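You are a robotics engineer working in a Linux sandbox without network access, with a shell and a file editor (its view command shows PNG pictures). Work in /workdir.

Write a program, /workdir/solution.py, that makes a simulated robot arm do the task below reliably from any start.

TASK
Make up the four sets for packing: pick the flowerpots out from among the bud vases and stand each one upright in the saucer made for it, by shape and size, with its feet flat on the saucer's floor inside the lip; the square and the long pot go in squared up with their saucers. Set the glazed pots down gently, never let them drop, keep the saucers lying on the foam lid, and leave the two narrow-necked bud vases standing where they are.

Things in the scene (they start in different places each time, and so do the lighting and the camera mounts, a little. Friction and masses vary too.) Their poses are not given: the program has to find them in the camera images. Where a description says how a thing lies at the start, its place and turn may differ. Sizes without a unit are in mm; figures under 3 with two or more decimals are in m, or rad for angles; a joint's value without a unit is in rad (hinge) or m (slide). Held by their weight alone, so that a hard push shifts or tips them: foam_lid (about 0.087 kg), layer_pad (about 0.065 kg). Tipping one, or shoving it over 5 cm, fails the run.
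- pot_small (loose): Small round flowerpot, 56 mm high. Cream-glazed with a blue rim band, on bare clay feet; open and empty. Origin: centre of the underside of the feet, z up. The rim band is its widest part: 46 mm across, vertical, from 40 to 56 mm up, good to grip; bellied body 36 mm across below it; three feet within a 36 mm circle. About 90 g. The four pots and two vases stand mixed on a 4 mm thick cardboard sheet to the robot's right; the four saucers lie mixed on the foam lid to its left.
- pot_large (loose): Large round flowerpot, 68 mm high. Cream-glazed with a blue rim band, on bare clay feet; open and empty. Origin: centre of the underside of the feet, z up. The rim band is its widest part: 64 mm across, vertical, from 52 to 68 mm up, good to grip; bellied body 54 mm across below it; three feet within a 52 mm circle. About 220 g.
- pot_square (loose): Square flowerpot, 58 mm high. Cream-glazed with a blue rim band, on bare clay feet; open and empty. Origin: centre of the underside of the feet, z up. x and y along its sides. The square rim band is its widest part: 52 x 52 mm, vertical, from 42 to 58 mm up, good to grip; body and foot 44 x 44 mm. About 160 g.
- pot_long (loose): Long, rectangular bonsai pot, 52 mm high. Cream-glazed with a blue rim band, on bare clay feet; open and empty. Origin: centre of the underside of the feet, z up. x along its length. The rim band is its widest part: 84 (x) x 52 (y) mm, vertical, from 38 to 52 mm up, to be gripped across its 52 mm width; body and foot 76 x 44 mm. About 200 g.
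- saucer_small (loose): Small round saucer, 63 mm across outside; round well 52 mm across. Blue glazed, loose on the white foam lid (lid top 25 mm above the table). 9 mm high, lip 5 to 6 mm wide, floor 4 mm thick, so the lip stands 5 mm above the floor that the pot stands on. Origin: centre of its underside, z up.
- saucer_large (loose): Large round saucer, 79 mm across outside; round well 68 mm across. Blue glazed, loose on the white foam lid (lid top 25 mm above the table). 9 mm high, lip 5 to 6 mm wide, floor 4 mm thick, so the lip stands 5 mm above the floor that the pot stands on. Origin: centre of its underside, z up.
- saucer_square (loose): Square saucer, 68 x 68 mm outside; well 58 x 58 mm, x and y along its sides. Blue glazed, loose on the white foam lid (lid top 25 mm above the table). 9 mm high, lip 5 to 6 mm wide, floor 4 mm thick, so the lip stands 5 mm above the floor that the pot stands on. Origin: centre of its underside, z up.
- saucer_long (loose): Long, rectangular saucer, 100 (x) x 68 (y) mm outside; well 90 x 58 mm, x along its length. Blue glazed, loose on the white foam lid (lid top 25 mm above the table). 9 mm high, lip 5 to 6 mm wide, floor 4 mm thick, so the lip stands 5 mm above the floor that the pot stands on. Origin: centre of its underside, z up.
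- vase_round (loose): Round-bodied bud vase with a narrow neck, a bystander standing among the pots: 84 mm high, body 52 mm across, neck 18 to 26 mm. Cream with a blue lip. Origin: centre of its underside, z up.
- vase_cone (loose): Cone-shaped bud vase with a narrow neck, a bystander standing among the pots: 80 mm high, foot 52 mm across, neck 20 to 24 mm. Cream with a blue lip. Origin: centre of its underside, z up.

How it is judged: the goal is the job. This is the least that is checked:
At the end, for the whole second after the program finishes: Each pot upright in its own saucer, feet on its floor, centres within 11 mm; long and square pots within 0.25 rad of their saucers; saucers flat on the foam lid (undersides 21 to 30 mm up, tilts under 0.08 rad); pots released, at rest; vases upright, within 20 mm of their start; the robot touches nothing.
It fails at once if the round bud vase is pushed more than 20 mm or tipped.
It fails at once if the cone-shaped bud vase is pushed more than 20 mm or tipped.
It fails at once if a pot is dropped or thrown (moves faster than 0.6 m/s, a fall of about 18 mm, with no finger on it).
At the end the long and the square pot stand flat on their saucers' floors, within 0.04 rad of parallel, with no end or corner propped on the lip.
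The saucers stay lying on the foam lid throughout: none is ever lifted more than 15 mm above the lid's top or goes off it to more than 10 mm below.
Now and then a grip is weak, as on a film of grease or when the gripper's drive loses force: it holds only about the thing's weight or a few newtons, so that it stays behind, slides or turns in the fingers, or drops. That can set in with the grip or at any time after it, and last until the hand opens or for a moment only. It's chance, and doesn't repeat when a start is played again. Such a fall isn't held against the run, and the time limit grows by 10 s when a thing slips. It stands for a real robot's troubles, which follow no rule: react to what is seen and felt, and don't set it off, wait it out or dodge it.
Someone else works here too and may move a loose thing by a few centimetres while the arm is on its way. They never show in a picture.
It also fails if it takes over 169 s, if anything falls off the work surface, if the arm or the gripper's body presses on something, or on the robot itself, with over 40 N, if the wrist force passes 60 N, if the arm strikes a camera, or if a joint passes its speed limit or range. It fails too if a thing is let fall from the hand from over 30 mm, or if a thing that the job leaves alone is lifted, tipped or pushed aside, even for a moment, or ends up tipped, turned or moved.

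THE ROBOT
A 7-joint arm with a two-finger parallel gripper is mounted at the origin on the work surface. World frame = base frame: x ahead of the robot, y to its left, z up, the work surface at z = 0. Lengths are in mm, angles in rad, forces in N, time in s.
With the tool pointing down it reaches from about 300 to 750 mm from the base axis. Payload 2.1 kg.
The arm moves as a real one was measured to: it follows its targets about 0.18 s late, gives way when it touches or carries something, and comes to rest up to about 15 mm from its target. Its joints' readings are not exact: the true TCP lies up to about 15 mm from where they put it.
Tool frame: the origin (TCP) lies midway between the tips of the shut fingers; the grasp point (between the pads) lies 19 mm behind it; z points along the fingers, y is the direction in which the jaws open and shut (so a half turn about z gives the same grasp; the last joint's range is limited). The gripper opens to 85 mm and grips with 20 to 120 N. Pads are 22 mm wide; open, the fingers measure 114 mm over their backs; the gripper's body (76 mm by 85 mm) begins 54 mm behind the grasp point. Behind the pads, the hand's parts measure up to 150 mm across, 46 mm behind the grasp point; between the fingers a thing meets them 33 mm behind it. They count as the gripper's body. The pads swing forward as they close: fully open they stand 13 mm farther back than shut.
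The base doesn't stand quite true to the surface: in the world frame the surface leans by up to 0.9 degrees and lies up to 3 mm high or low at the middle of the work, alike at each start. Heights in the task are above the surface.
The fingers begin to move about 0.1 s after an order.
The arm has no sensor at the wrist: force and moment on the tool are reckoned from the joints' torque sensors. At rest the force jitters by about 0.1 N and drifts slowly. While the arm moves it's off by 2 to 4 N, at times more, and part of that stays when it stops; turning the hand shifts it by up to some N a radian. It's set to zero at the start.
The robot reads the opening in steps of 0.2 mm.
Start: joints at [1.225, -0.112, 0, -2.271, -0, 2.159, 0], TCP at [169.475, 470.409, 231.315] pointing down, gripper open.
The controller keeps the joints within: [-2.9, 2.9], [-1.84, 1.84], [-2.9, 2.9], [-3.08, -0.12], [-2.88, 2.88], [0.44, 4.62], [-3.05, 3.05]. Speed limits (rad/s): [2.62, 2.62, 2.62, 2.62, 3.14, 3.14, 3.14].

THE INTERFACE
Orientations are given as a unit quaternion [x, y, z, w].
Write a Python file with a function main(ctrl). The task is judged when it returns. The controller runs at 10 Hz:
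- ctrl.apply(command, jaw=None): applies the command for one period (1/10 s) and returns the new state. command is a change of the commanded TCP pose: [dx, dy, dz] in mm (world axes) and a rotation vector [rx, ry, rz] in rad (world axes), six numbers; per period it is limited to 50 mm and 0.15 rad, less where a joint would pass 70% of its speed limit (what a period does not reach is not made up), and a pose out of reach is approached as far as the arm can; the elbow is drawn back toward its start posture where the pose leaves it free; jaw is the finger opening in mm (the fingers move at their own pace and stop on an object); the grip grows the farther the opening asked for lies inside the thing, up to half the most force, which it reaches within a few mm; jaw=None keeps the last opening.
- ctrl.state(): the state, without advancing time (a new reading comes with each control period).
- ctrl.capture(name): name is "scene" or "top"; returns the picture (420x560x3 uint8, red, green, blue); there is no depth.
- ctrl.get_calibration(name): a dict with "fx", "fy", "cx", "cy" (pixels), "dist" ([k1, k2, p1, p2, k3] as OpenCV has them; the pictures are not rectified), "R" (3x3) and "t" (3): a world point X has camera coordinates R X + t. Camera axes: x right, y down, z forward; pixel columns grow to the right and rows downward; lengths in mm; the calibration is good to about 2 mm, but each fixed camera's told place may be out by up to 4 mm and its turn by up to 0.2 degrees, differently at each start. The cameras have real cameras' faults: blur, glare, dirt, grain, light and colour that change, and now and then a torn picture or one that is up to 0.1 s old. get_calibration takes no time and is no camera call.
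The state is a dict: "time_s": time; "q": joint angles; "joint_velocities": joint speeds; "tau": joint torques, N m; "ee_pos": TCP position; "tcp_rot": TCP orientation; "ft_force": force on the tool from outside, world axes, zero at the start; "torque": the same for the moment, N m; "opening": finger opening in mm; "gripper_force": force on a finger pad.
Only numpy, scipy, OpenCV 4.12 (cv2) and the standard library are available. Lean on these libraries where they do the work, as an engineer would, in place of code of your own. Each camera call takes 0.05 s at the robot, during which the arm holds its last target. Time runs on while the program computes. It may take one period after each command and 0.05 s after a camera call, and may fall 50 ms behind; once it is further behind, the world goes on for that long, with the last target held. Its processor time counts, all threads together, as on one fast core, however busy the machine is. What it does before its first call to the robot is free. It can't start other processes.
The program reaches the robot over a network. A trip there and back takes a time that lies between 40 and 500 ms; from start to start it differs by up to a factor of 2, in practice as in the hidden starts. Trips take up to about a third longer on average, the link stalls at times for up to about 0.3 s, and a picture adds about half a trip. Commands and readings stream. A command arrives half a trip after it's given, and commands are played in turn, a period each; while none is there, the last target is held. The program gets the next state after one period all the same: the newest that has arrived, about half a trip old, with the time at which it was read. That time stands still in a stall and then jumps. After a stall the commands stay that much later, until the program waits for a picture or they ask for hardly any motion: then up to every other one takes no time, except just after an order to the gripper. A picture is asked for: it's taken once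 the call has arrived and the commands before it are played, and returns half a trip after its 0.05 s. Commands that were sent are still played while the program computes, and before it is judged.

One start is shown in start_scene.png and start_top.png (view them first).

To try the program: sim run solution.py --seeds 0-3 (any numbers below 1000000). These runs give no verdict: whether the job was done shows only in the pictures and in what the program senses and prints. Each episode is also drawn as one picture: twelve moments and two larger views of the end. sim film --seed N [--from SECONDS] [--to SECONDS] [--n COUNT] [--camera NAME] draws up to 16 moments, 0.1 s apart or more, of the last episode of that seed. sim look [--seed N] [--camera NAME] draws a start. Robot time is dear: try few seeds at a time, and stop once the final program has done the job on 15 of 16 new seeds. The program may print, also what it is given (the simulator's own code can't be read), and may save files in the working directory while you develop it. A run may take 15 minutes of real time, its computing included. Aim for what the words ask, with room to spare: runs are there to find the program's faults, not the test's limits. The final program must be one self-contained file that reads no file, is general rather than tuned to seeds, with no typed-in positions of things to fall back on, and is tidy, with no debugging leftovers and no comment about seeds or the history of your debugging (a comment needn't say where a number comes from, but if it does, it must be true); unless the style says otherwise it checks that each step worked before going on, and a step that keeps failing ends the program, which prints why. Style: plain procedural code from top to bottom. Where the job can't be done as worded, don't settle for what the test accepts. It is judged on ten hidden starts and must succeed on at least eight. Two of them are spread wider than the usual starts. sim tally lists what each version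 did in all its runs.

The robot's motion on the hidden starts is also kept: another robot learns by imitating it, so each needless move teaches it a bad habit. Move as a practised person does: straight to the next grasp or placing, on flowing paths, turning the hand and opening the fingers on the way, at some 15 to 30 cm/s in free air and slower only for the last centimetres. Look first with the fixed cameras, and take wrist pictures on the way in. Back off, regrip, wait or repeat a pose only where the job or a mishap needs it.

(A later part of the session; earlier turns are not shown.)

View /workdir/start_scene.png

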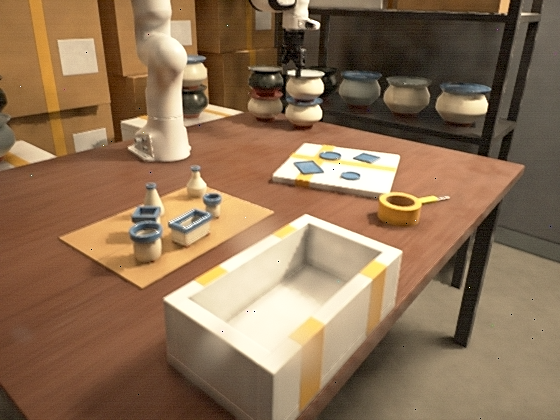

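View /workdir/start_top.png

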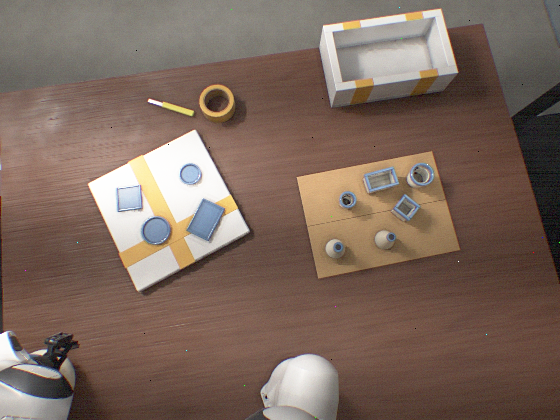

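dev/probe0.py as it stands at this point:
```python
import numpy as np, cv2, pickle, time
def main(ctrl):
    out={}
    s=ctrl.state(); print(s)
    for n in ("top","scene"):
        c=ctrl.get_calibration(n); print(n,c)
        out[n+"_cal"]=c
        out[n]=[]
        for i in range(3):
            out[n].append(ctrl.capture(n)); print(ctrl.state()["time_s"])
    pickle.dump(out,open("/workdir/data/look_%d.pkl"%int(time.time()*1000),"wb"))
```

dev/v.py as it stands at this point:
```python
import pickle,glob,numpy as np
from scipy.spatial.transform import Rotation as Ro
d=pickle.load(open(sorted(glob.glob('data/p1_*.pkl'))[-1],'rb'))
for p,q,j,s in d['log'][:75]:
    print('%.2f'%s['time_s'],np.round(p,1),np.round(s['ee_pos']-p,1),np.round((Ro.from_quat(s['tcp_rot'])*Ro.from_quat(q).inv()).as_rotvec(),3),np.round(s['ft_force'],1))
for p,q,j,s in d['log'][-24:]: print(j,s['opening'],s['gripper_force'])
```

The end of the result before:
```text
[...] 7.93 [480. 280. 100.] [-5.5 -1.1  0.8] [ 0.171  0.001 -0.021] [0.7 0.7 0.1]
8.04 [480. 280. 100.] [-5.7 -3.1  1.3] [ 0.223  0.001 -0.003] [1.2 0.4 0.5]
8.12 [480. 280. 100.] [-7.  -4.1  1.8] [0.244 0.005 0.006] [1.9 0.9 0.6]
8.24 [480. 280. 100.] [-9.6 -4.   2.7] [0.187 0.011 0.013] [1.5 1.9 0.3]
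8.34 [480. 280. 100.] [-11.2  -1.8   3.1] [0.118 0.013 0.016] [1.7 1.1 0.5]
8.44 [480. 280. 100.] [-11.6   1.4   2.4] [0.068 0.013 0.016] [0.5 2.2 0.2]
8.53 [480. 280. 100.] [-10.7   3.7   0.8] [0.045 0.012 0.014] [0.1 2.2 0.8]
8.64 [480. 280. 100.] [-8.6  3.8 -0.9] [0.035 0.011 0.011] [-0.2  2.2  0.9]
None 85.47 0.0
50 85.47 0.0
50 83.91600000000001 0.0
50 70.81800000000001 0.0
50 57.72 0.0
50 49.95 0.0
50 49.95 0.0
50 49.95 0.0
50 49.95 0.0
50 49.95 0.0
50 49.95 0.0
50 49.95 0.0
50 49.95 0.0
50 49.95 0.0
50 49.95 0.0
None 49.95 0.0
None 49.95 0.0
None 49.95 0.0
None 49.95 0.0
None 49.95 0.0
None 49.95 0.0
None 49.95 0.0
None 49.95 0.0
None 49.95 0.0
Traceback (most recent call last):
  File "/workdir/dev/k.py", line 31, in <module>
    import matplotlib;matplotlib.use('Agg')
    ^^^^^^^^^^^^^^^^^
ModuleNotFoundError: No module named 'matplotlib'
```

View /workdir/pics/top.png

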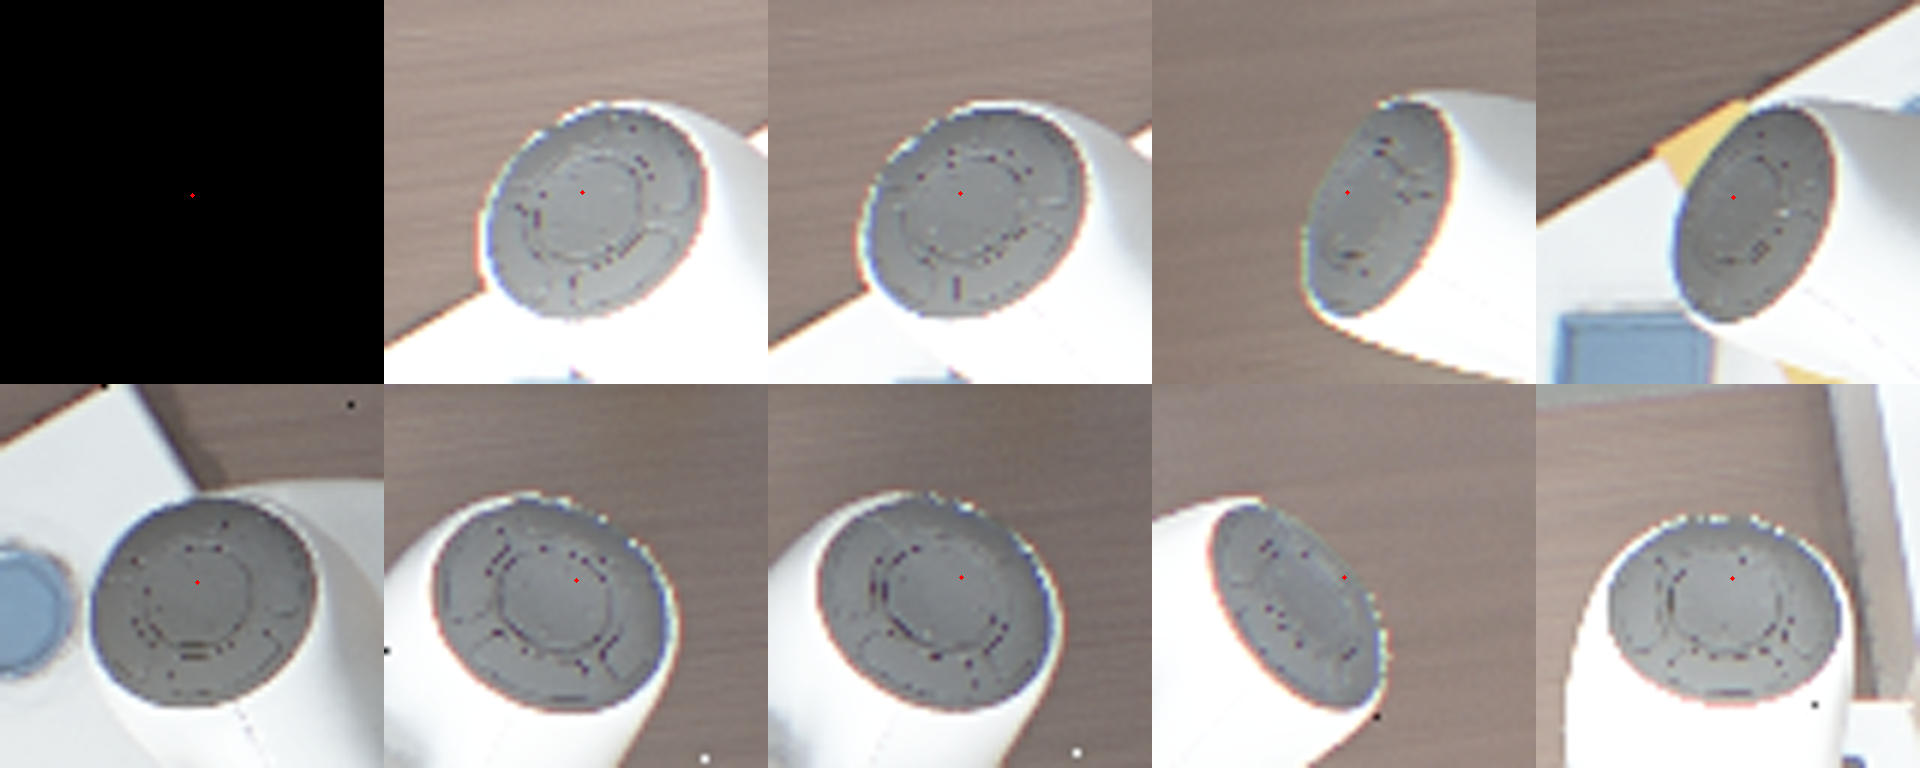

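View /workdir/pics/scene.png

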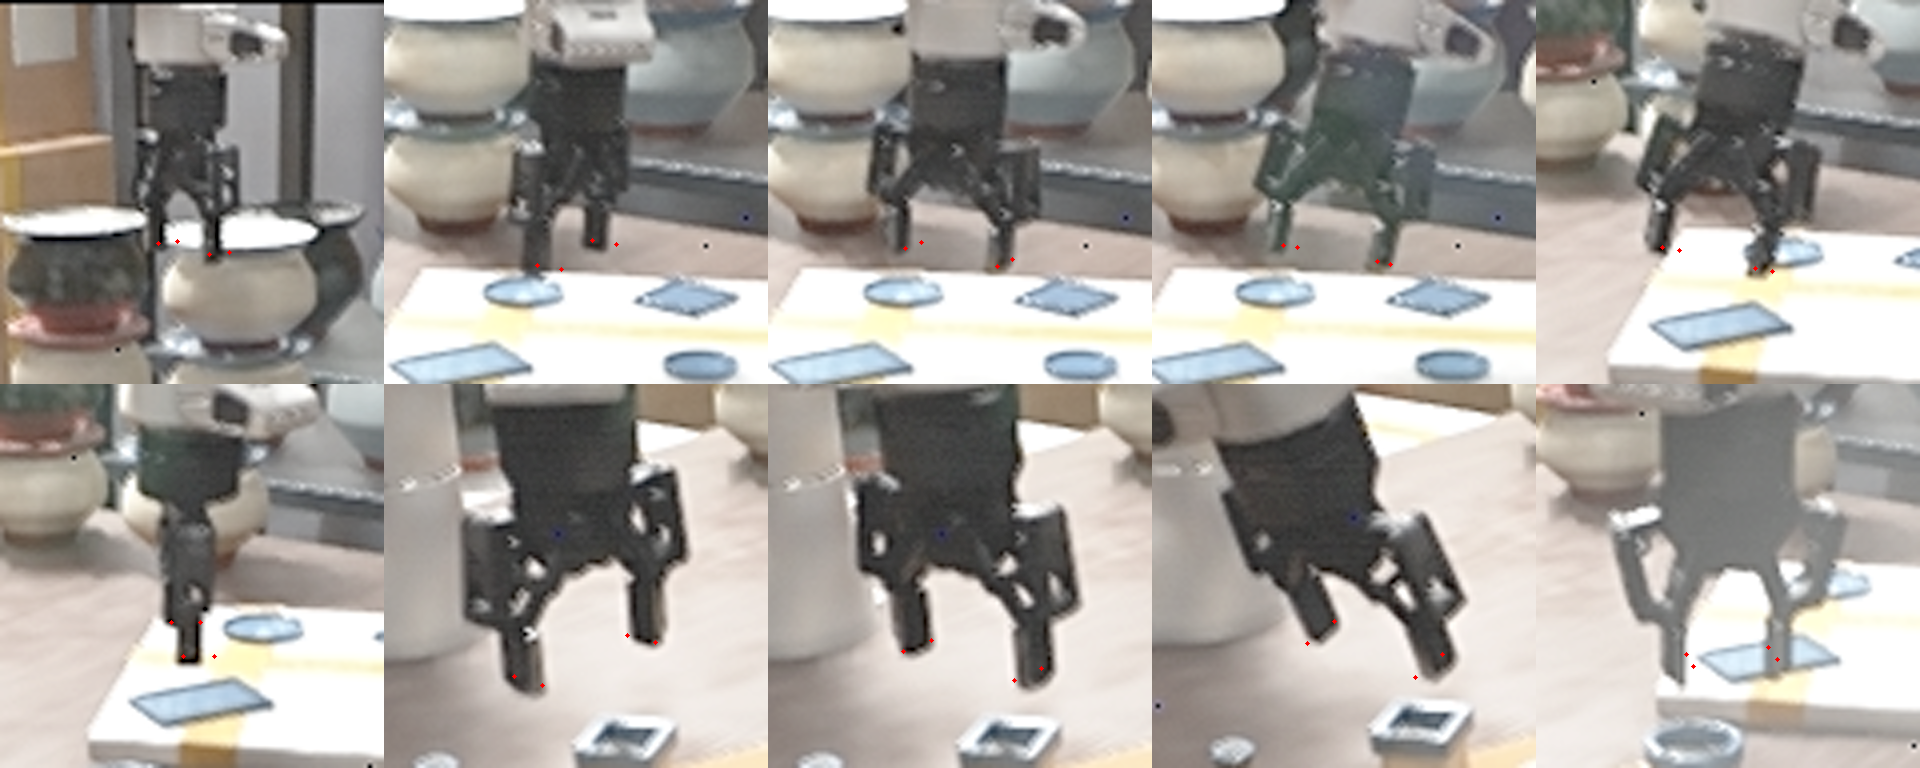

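```bash
cd /workdir; cat > dev/probe0.py <<'E'
import numpy as np, cv2, pickle, time
def main(ctrl):
    out={}
    for n in ("top","scene"):
        out[n+"_cal"]=ctrl.get_calibration(n)
        out[n]=[ctrl.capture(n) for i in range(2)]
    out['s']=ctrl.state()
    print(out['s']['time_s'])
    pickle.dump(out,open("/workdir/data/look_%d.pkl"%int(time.time()*1000),"wb"))
E
sim run dev/probe0.py --seeds 2-11 | grep -v peaks | grep -v printed
cat > dev/v.py <<'E'
import pickle,glob,cv2,numpy as np
D=[pickle.load(open(f,'rb')) for f in sorted(glob.glob('data/look_*.pkl'))]
for n,sl in(('top',np.s_[90:330,50:510]),('scene',np.s_[90:330,20:480])):
    im=[cv2.resize(d[n][0][sl],None,fx=1.4,fy=1.4,interpolation=cv2.INTER_CUBIC) for d in D]
    cv2.imwrite('pics/%s.png'%n,np.vstack([np.hstack(im[i*3:i*3+3]) for i in range(4)])[:,:,::-1])
E
python3 dev/v.py
```

View /workdir/pics/top.png

View /workdir/pics/scene.png

```text
seed 2: ran (2.46 s)
    1.0917
seed 3: ran (2.09 s)
    0.75
seed 4: ran (2.45 s)
    1.075
seed 5: ran (2.26 s)
    0.9083
seed 6: ran (2.18 s)
    0.8333
seed 7: ran (2.28 s)
    0.9167
seed 8: ran (2.22 s)
    0.8667
seed 9: ran (2.18 s)
    0.8167
seed 10: ran (2.49 s)
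    1.1
seed 11: ran (2.15 s)
    0.8083
10 run
```

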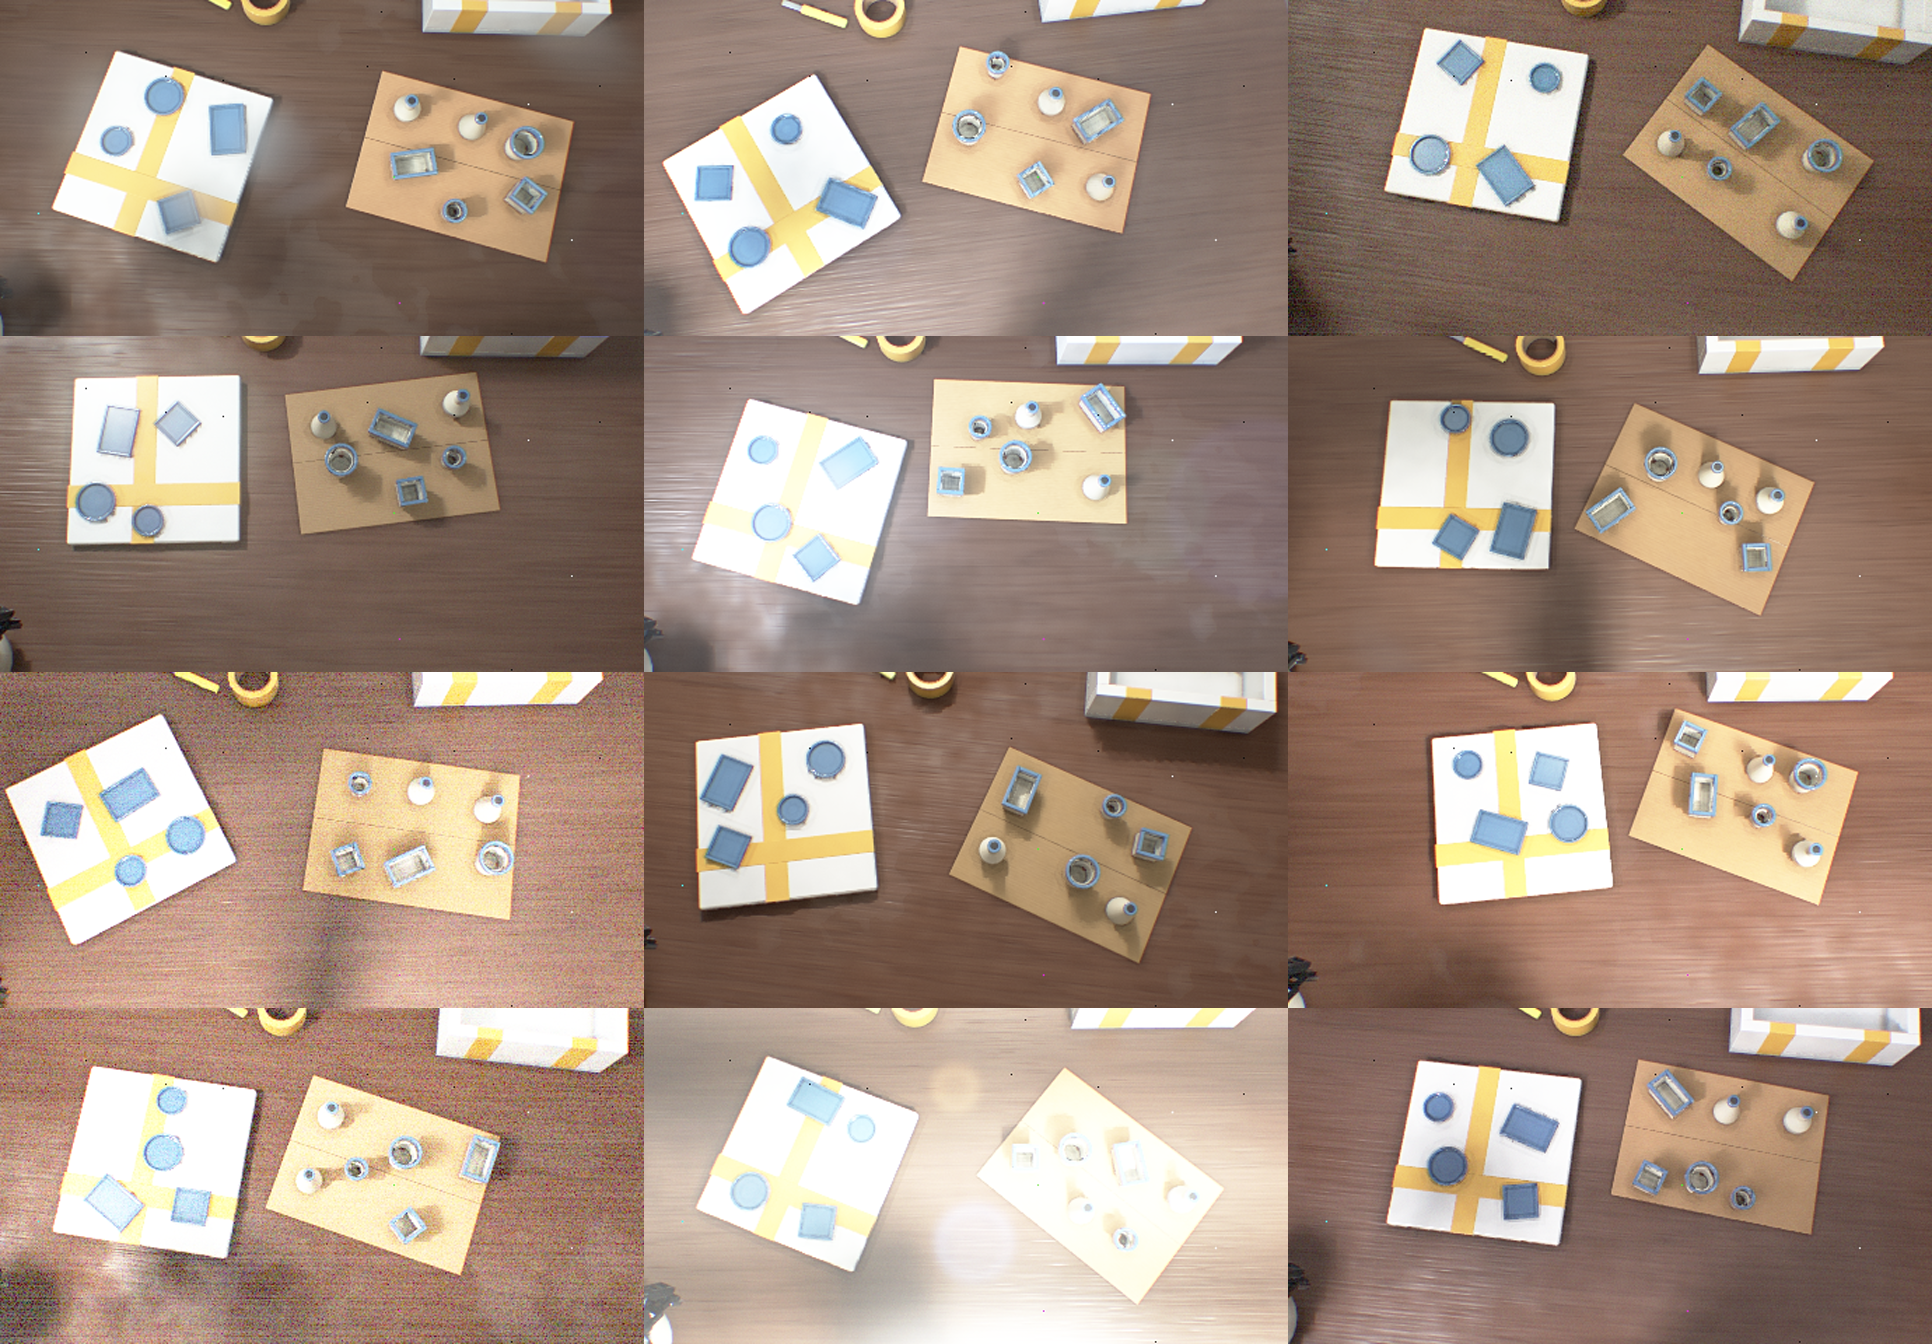

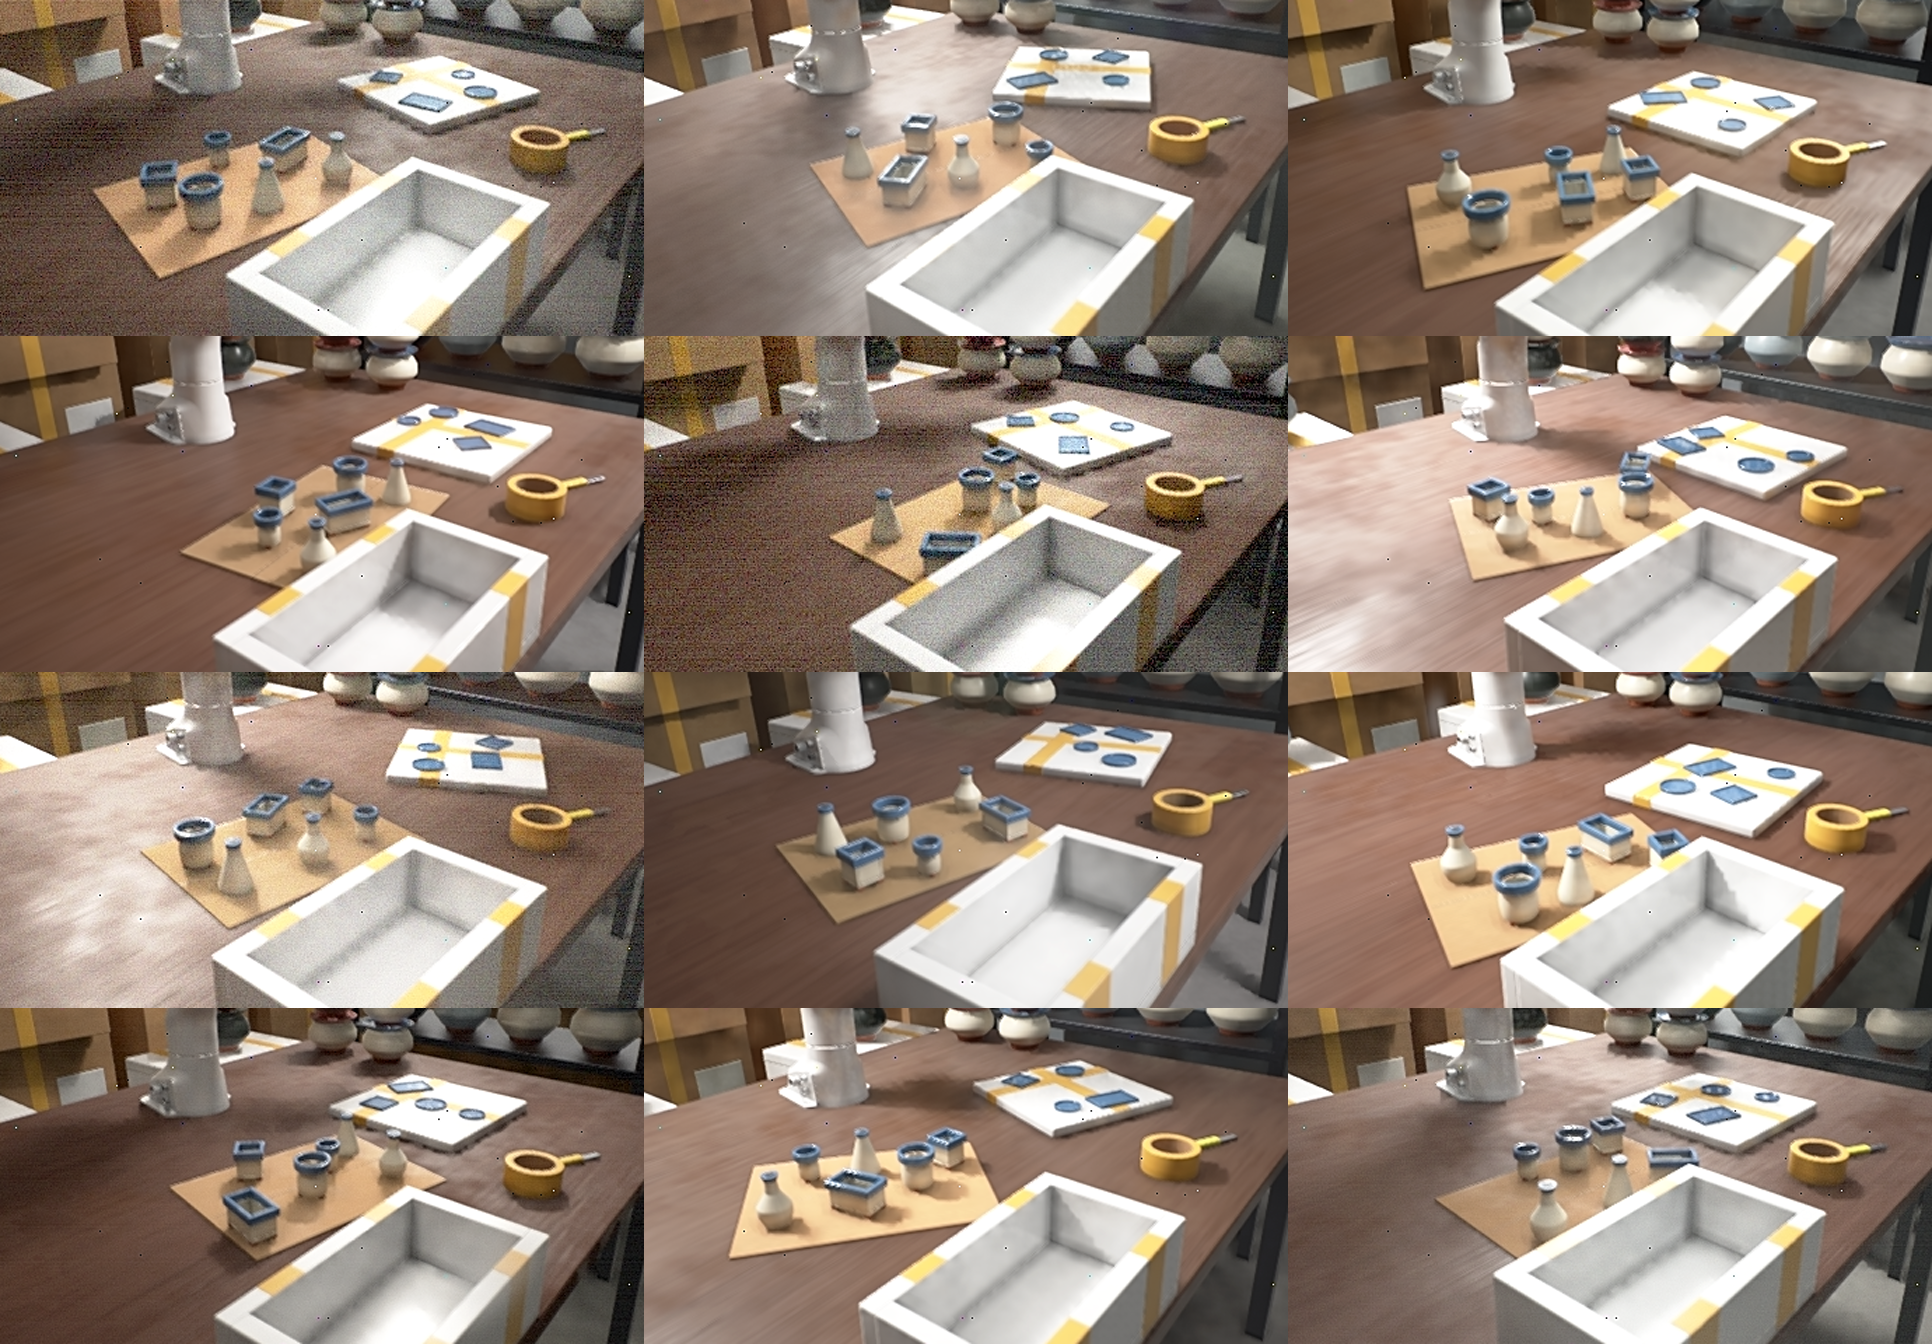

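```bash
cd /workdir; cat > dev/v.py <<'E'
import pickle,glob,cv2,numpy as np
D=[pickle.load(open(f,'rb')) for f in sorted(glob.glob('data/look_*.pkl'))]
rows=[]
for k,j in((10,0),(10,1),(3,0),(9,0)):
    a=D[k]['top'][j][125:290,90:480]
    f=cv2.GaussianBlur(a.astype(np.float32),(0,0),.7)
    b=np.clip(128+2.5*(f[...,2]-f[...,0]),0,255).astype(np.uint8)
    rows.append(cv2.resize(np.hstack([a,np.dstack([b]*3)]),None,fx=2.5,fy=2.5,interpolation=cv2.INTER_CUBIC))
cv2.imwrite('pics/a.png',np.vstack(rows)[:,:,::-1])
from scipy.optimize import minimize
for n in('top','scene'):
  for k,d in enumerate(D):
    im=cv2.GaussianBlur(np.mean(d[n],0).astype(np.float32),(0,0),1.0)
    # radial scale of R and B against G on neutral edges
    g=im[...,1];gx=cv2.Sobel(g,-1,1,0)/8;gy=cv2.Sobel(g,-1,0,1)/8
    yy,xx=np.mgrid[:420,:560];rad=gx*(xx-279.5)+gy*(yy-209.5)
    hp=lambda a:a-cv2.GaussianBlur(a,(0,0),2)
    m=(np.hypot(gx,gy)>15)&(cv2.dilate(np.abs(cv2.GaussianBlur(im[...,0]-im[...,2],(0,0),2)),np.ones((7,7)))<45)
    o=[]
    for c in(0,2):
        A=np.c_[hp(rad.astype(np.float32))[m],hp(gx)[m],hp(gy)[m],hp(g)[m]]
        o.append(np.linalg.lstsq(A,hp(im[...,c]-g)[m],rcond=None)[0]*[1000,1,1,1])
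    print(n,k,m.sum(),np.round(o[0],2),np.round(o[1],2))
E
python3 dev/v.py
```

View /workdir/pics/a.png

```text
top 0 4992 [-2.58  0.04 -0.   -0.19] [ 2.57  0.03  0.05 -0.09]
top 1 5151 [-2.63 -0.   -0.04 -0.21] [ 2.45 -0.03  0.   -0.08]
top 2 6059 [-2.49  0.06  0.03 -0.17] [ 2.78  0.03  0.03 -0.1 ]
top 3 6026 [-2.56  0.03  0.03 -0.19] [ 2.79  0.01  0.01 -0.12]
top 4 6315 [-2.7   0.04  0.   -0.21] [ 2.53  0.01  0.03 -0.12]
top 5 4700 [-2.61  0.   -0.01 -0.16] [ 2.82  0.03  0.03 -0.11]
top 6 3355 [-2.29 -0.01 -0.01 -0.2 ] [ 2.87 -0.02  0.02 -0.11]
top 7 6287 [-2.36  0.05  0.04 -0.19] [ 3.1   0.01 -0.01 -0.15]
top 8 4262 [-2.67 -0.01  0.03 -0.22] [ 2.7   0.05  0.05 -0.1 ]
top 9 3245 [-2.36  0.06  0.03 -0.18] [ 2.18 -0.06  0.07 -0.1 ]
top 10 3674 [-2.6   0.02 -0.   -0.23] [ 2.65 -0.02  0.02 -0.12]
top 11 6389 [-2.87  0.02  0.   -0.17] [ 2.46  0.01  0.05 -0.09]
scene 0 12048 [ 0.03  0.    0.03 -0.02] [ 0.23 -0.01 -0.02  0.  ]
scene 1 9907 [-0.04  0.    0.02 -0.02] [ 0.25 -0.01 -0.01  0.01]
scene 2 12506 [-0.07 -0.    0.02 -0.03] [ 0.28 -0.01 -0.02  0.  ]
scene 3 10788 [-0.01  0.    0.03 -0.03] [ 0.21 -0.01 -0.03 -0.  ]
scene 4 14105 [-0.02 -0.01  0.03 -0.01] [ 0.2  -0.   -0.03 -0.01]
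scene 5 11534 [-0.07  0.    0.01 -0.04] [ 0.23 -0.01 -0.02  0.01]
scene 6 9441 [-0.09  0.    0.02 -0.03] [ 0.28 -0.01 -0.01  0.01]
scene 7 10062 [-0.01 -0.    0.02 -0.03] [ 0.2  -0.   -0.02 -0.  ]
scene 8 9687 [ 0.15 -0.01  0.05 -0.03] [ 0.09  0.01 -0.05 -0.  ]
scene 9 14431 [-0.01 -0.01  0.02 -0.02] [ 0.18  0.   -0.02 -0.  ]
scene 10 10416 [-0.01  0.01  0.04 -0.03] [ 0.16 -0.01 -0.04 -0.  ]
scene 11 12700 [-0.01 -0.01  0.02 -0.02] [ 0.23  0.   -0.02  0.  ]
```

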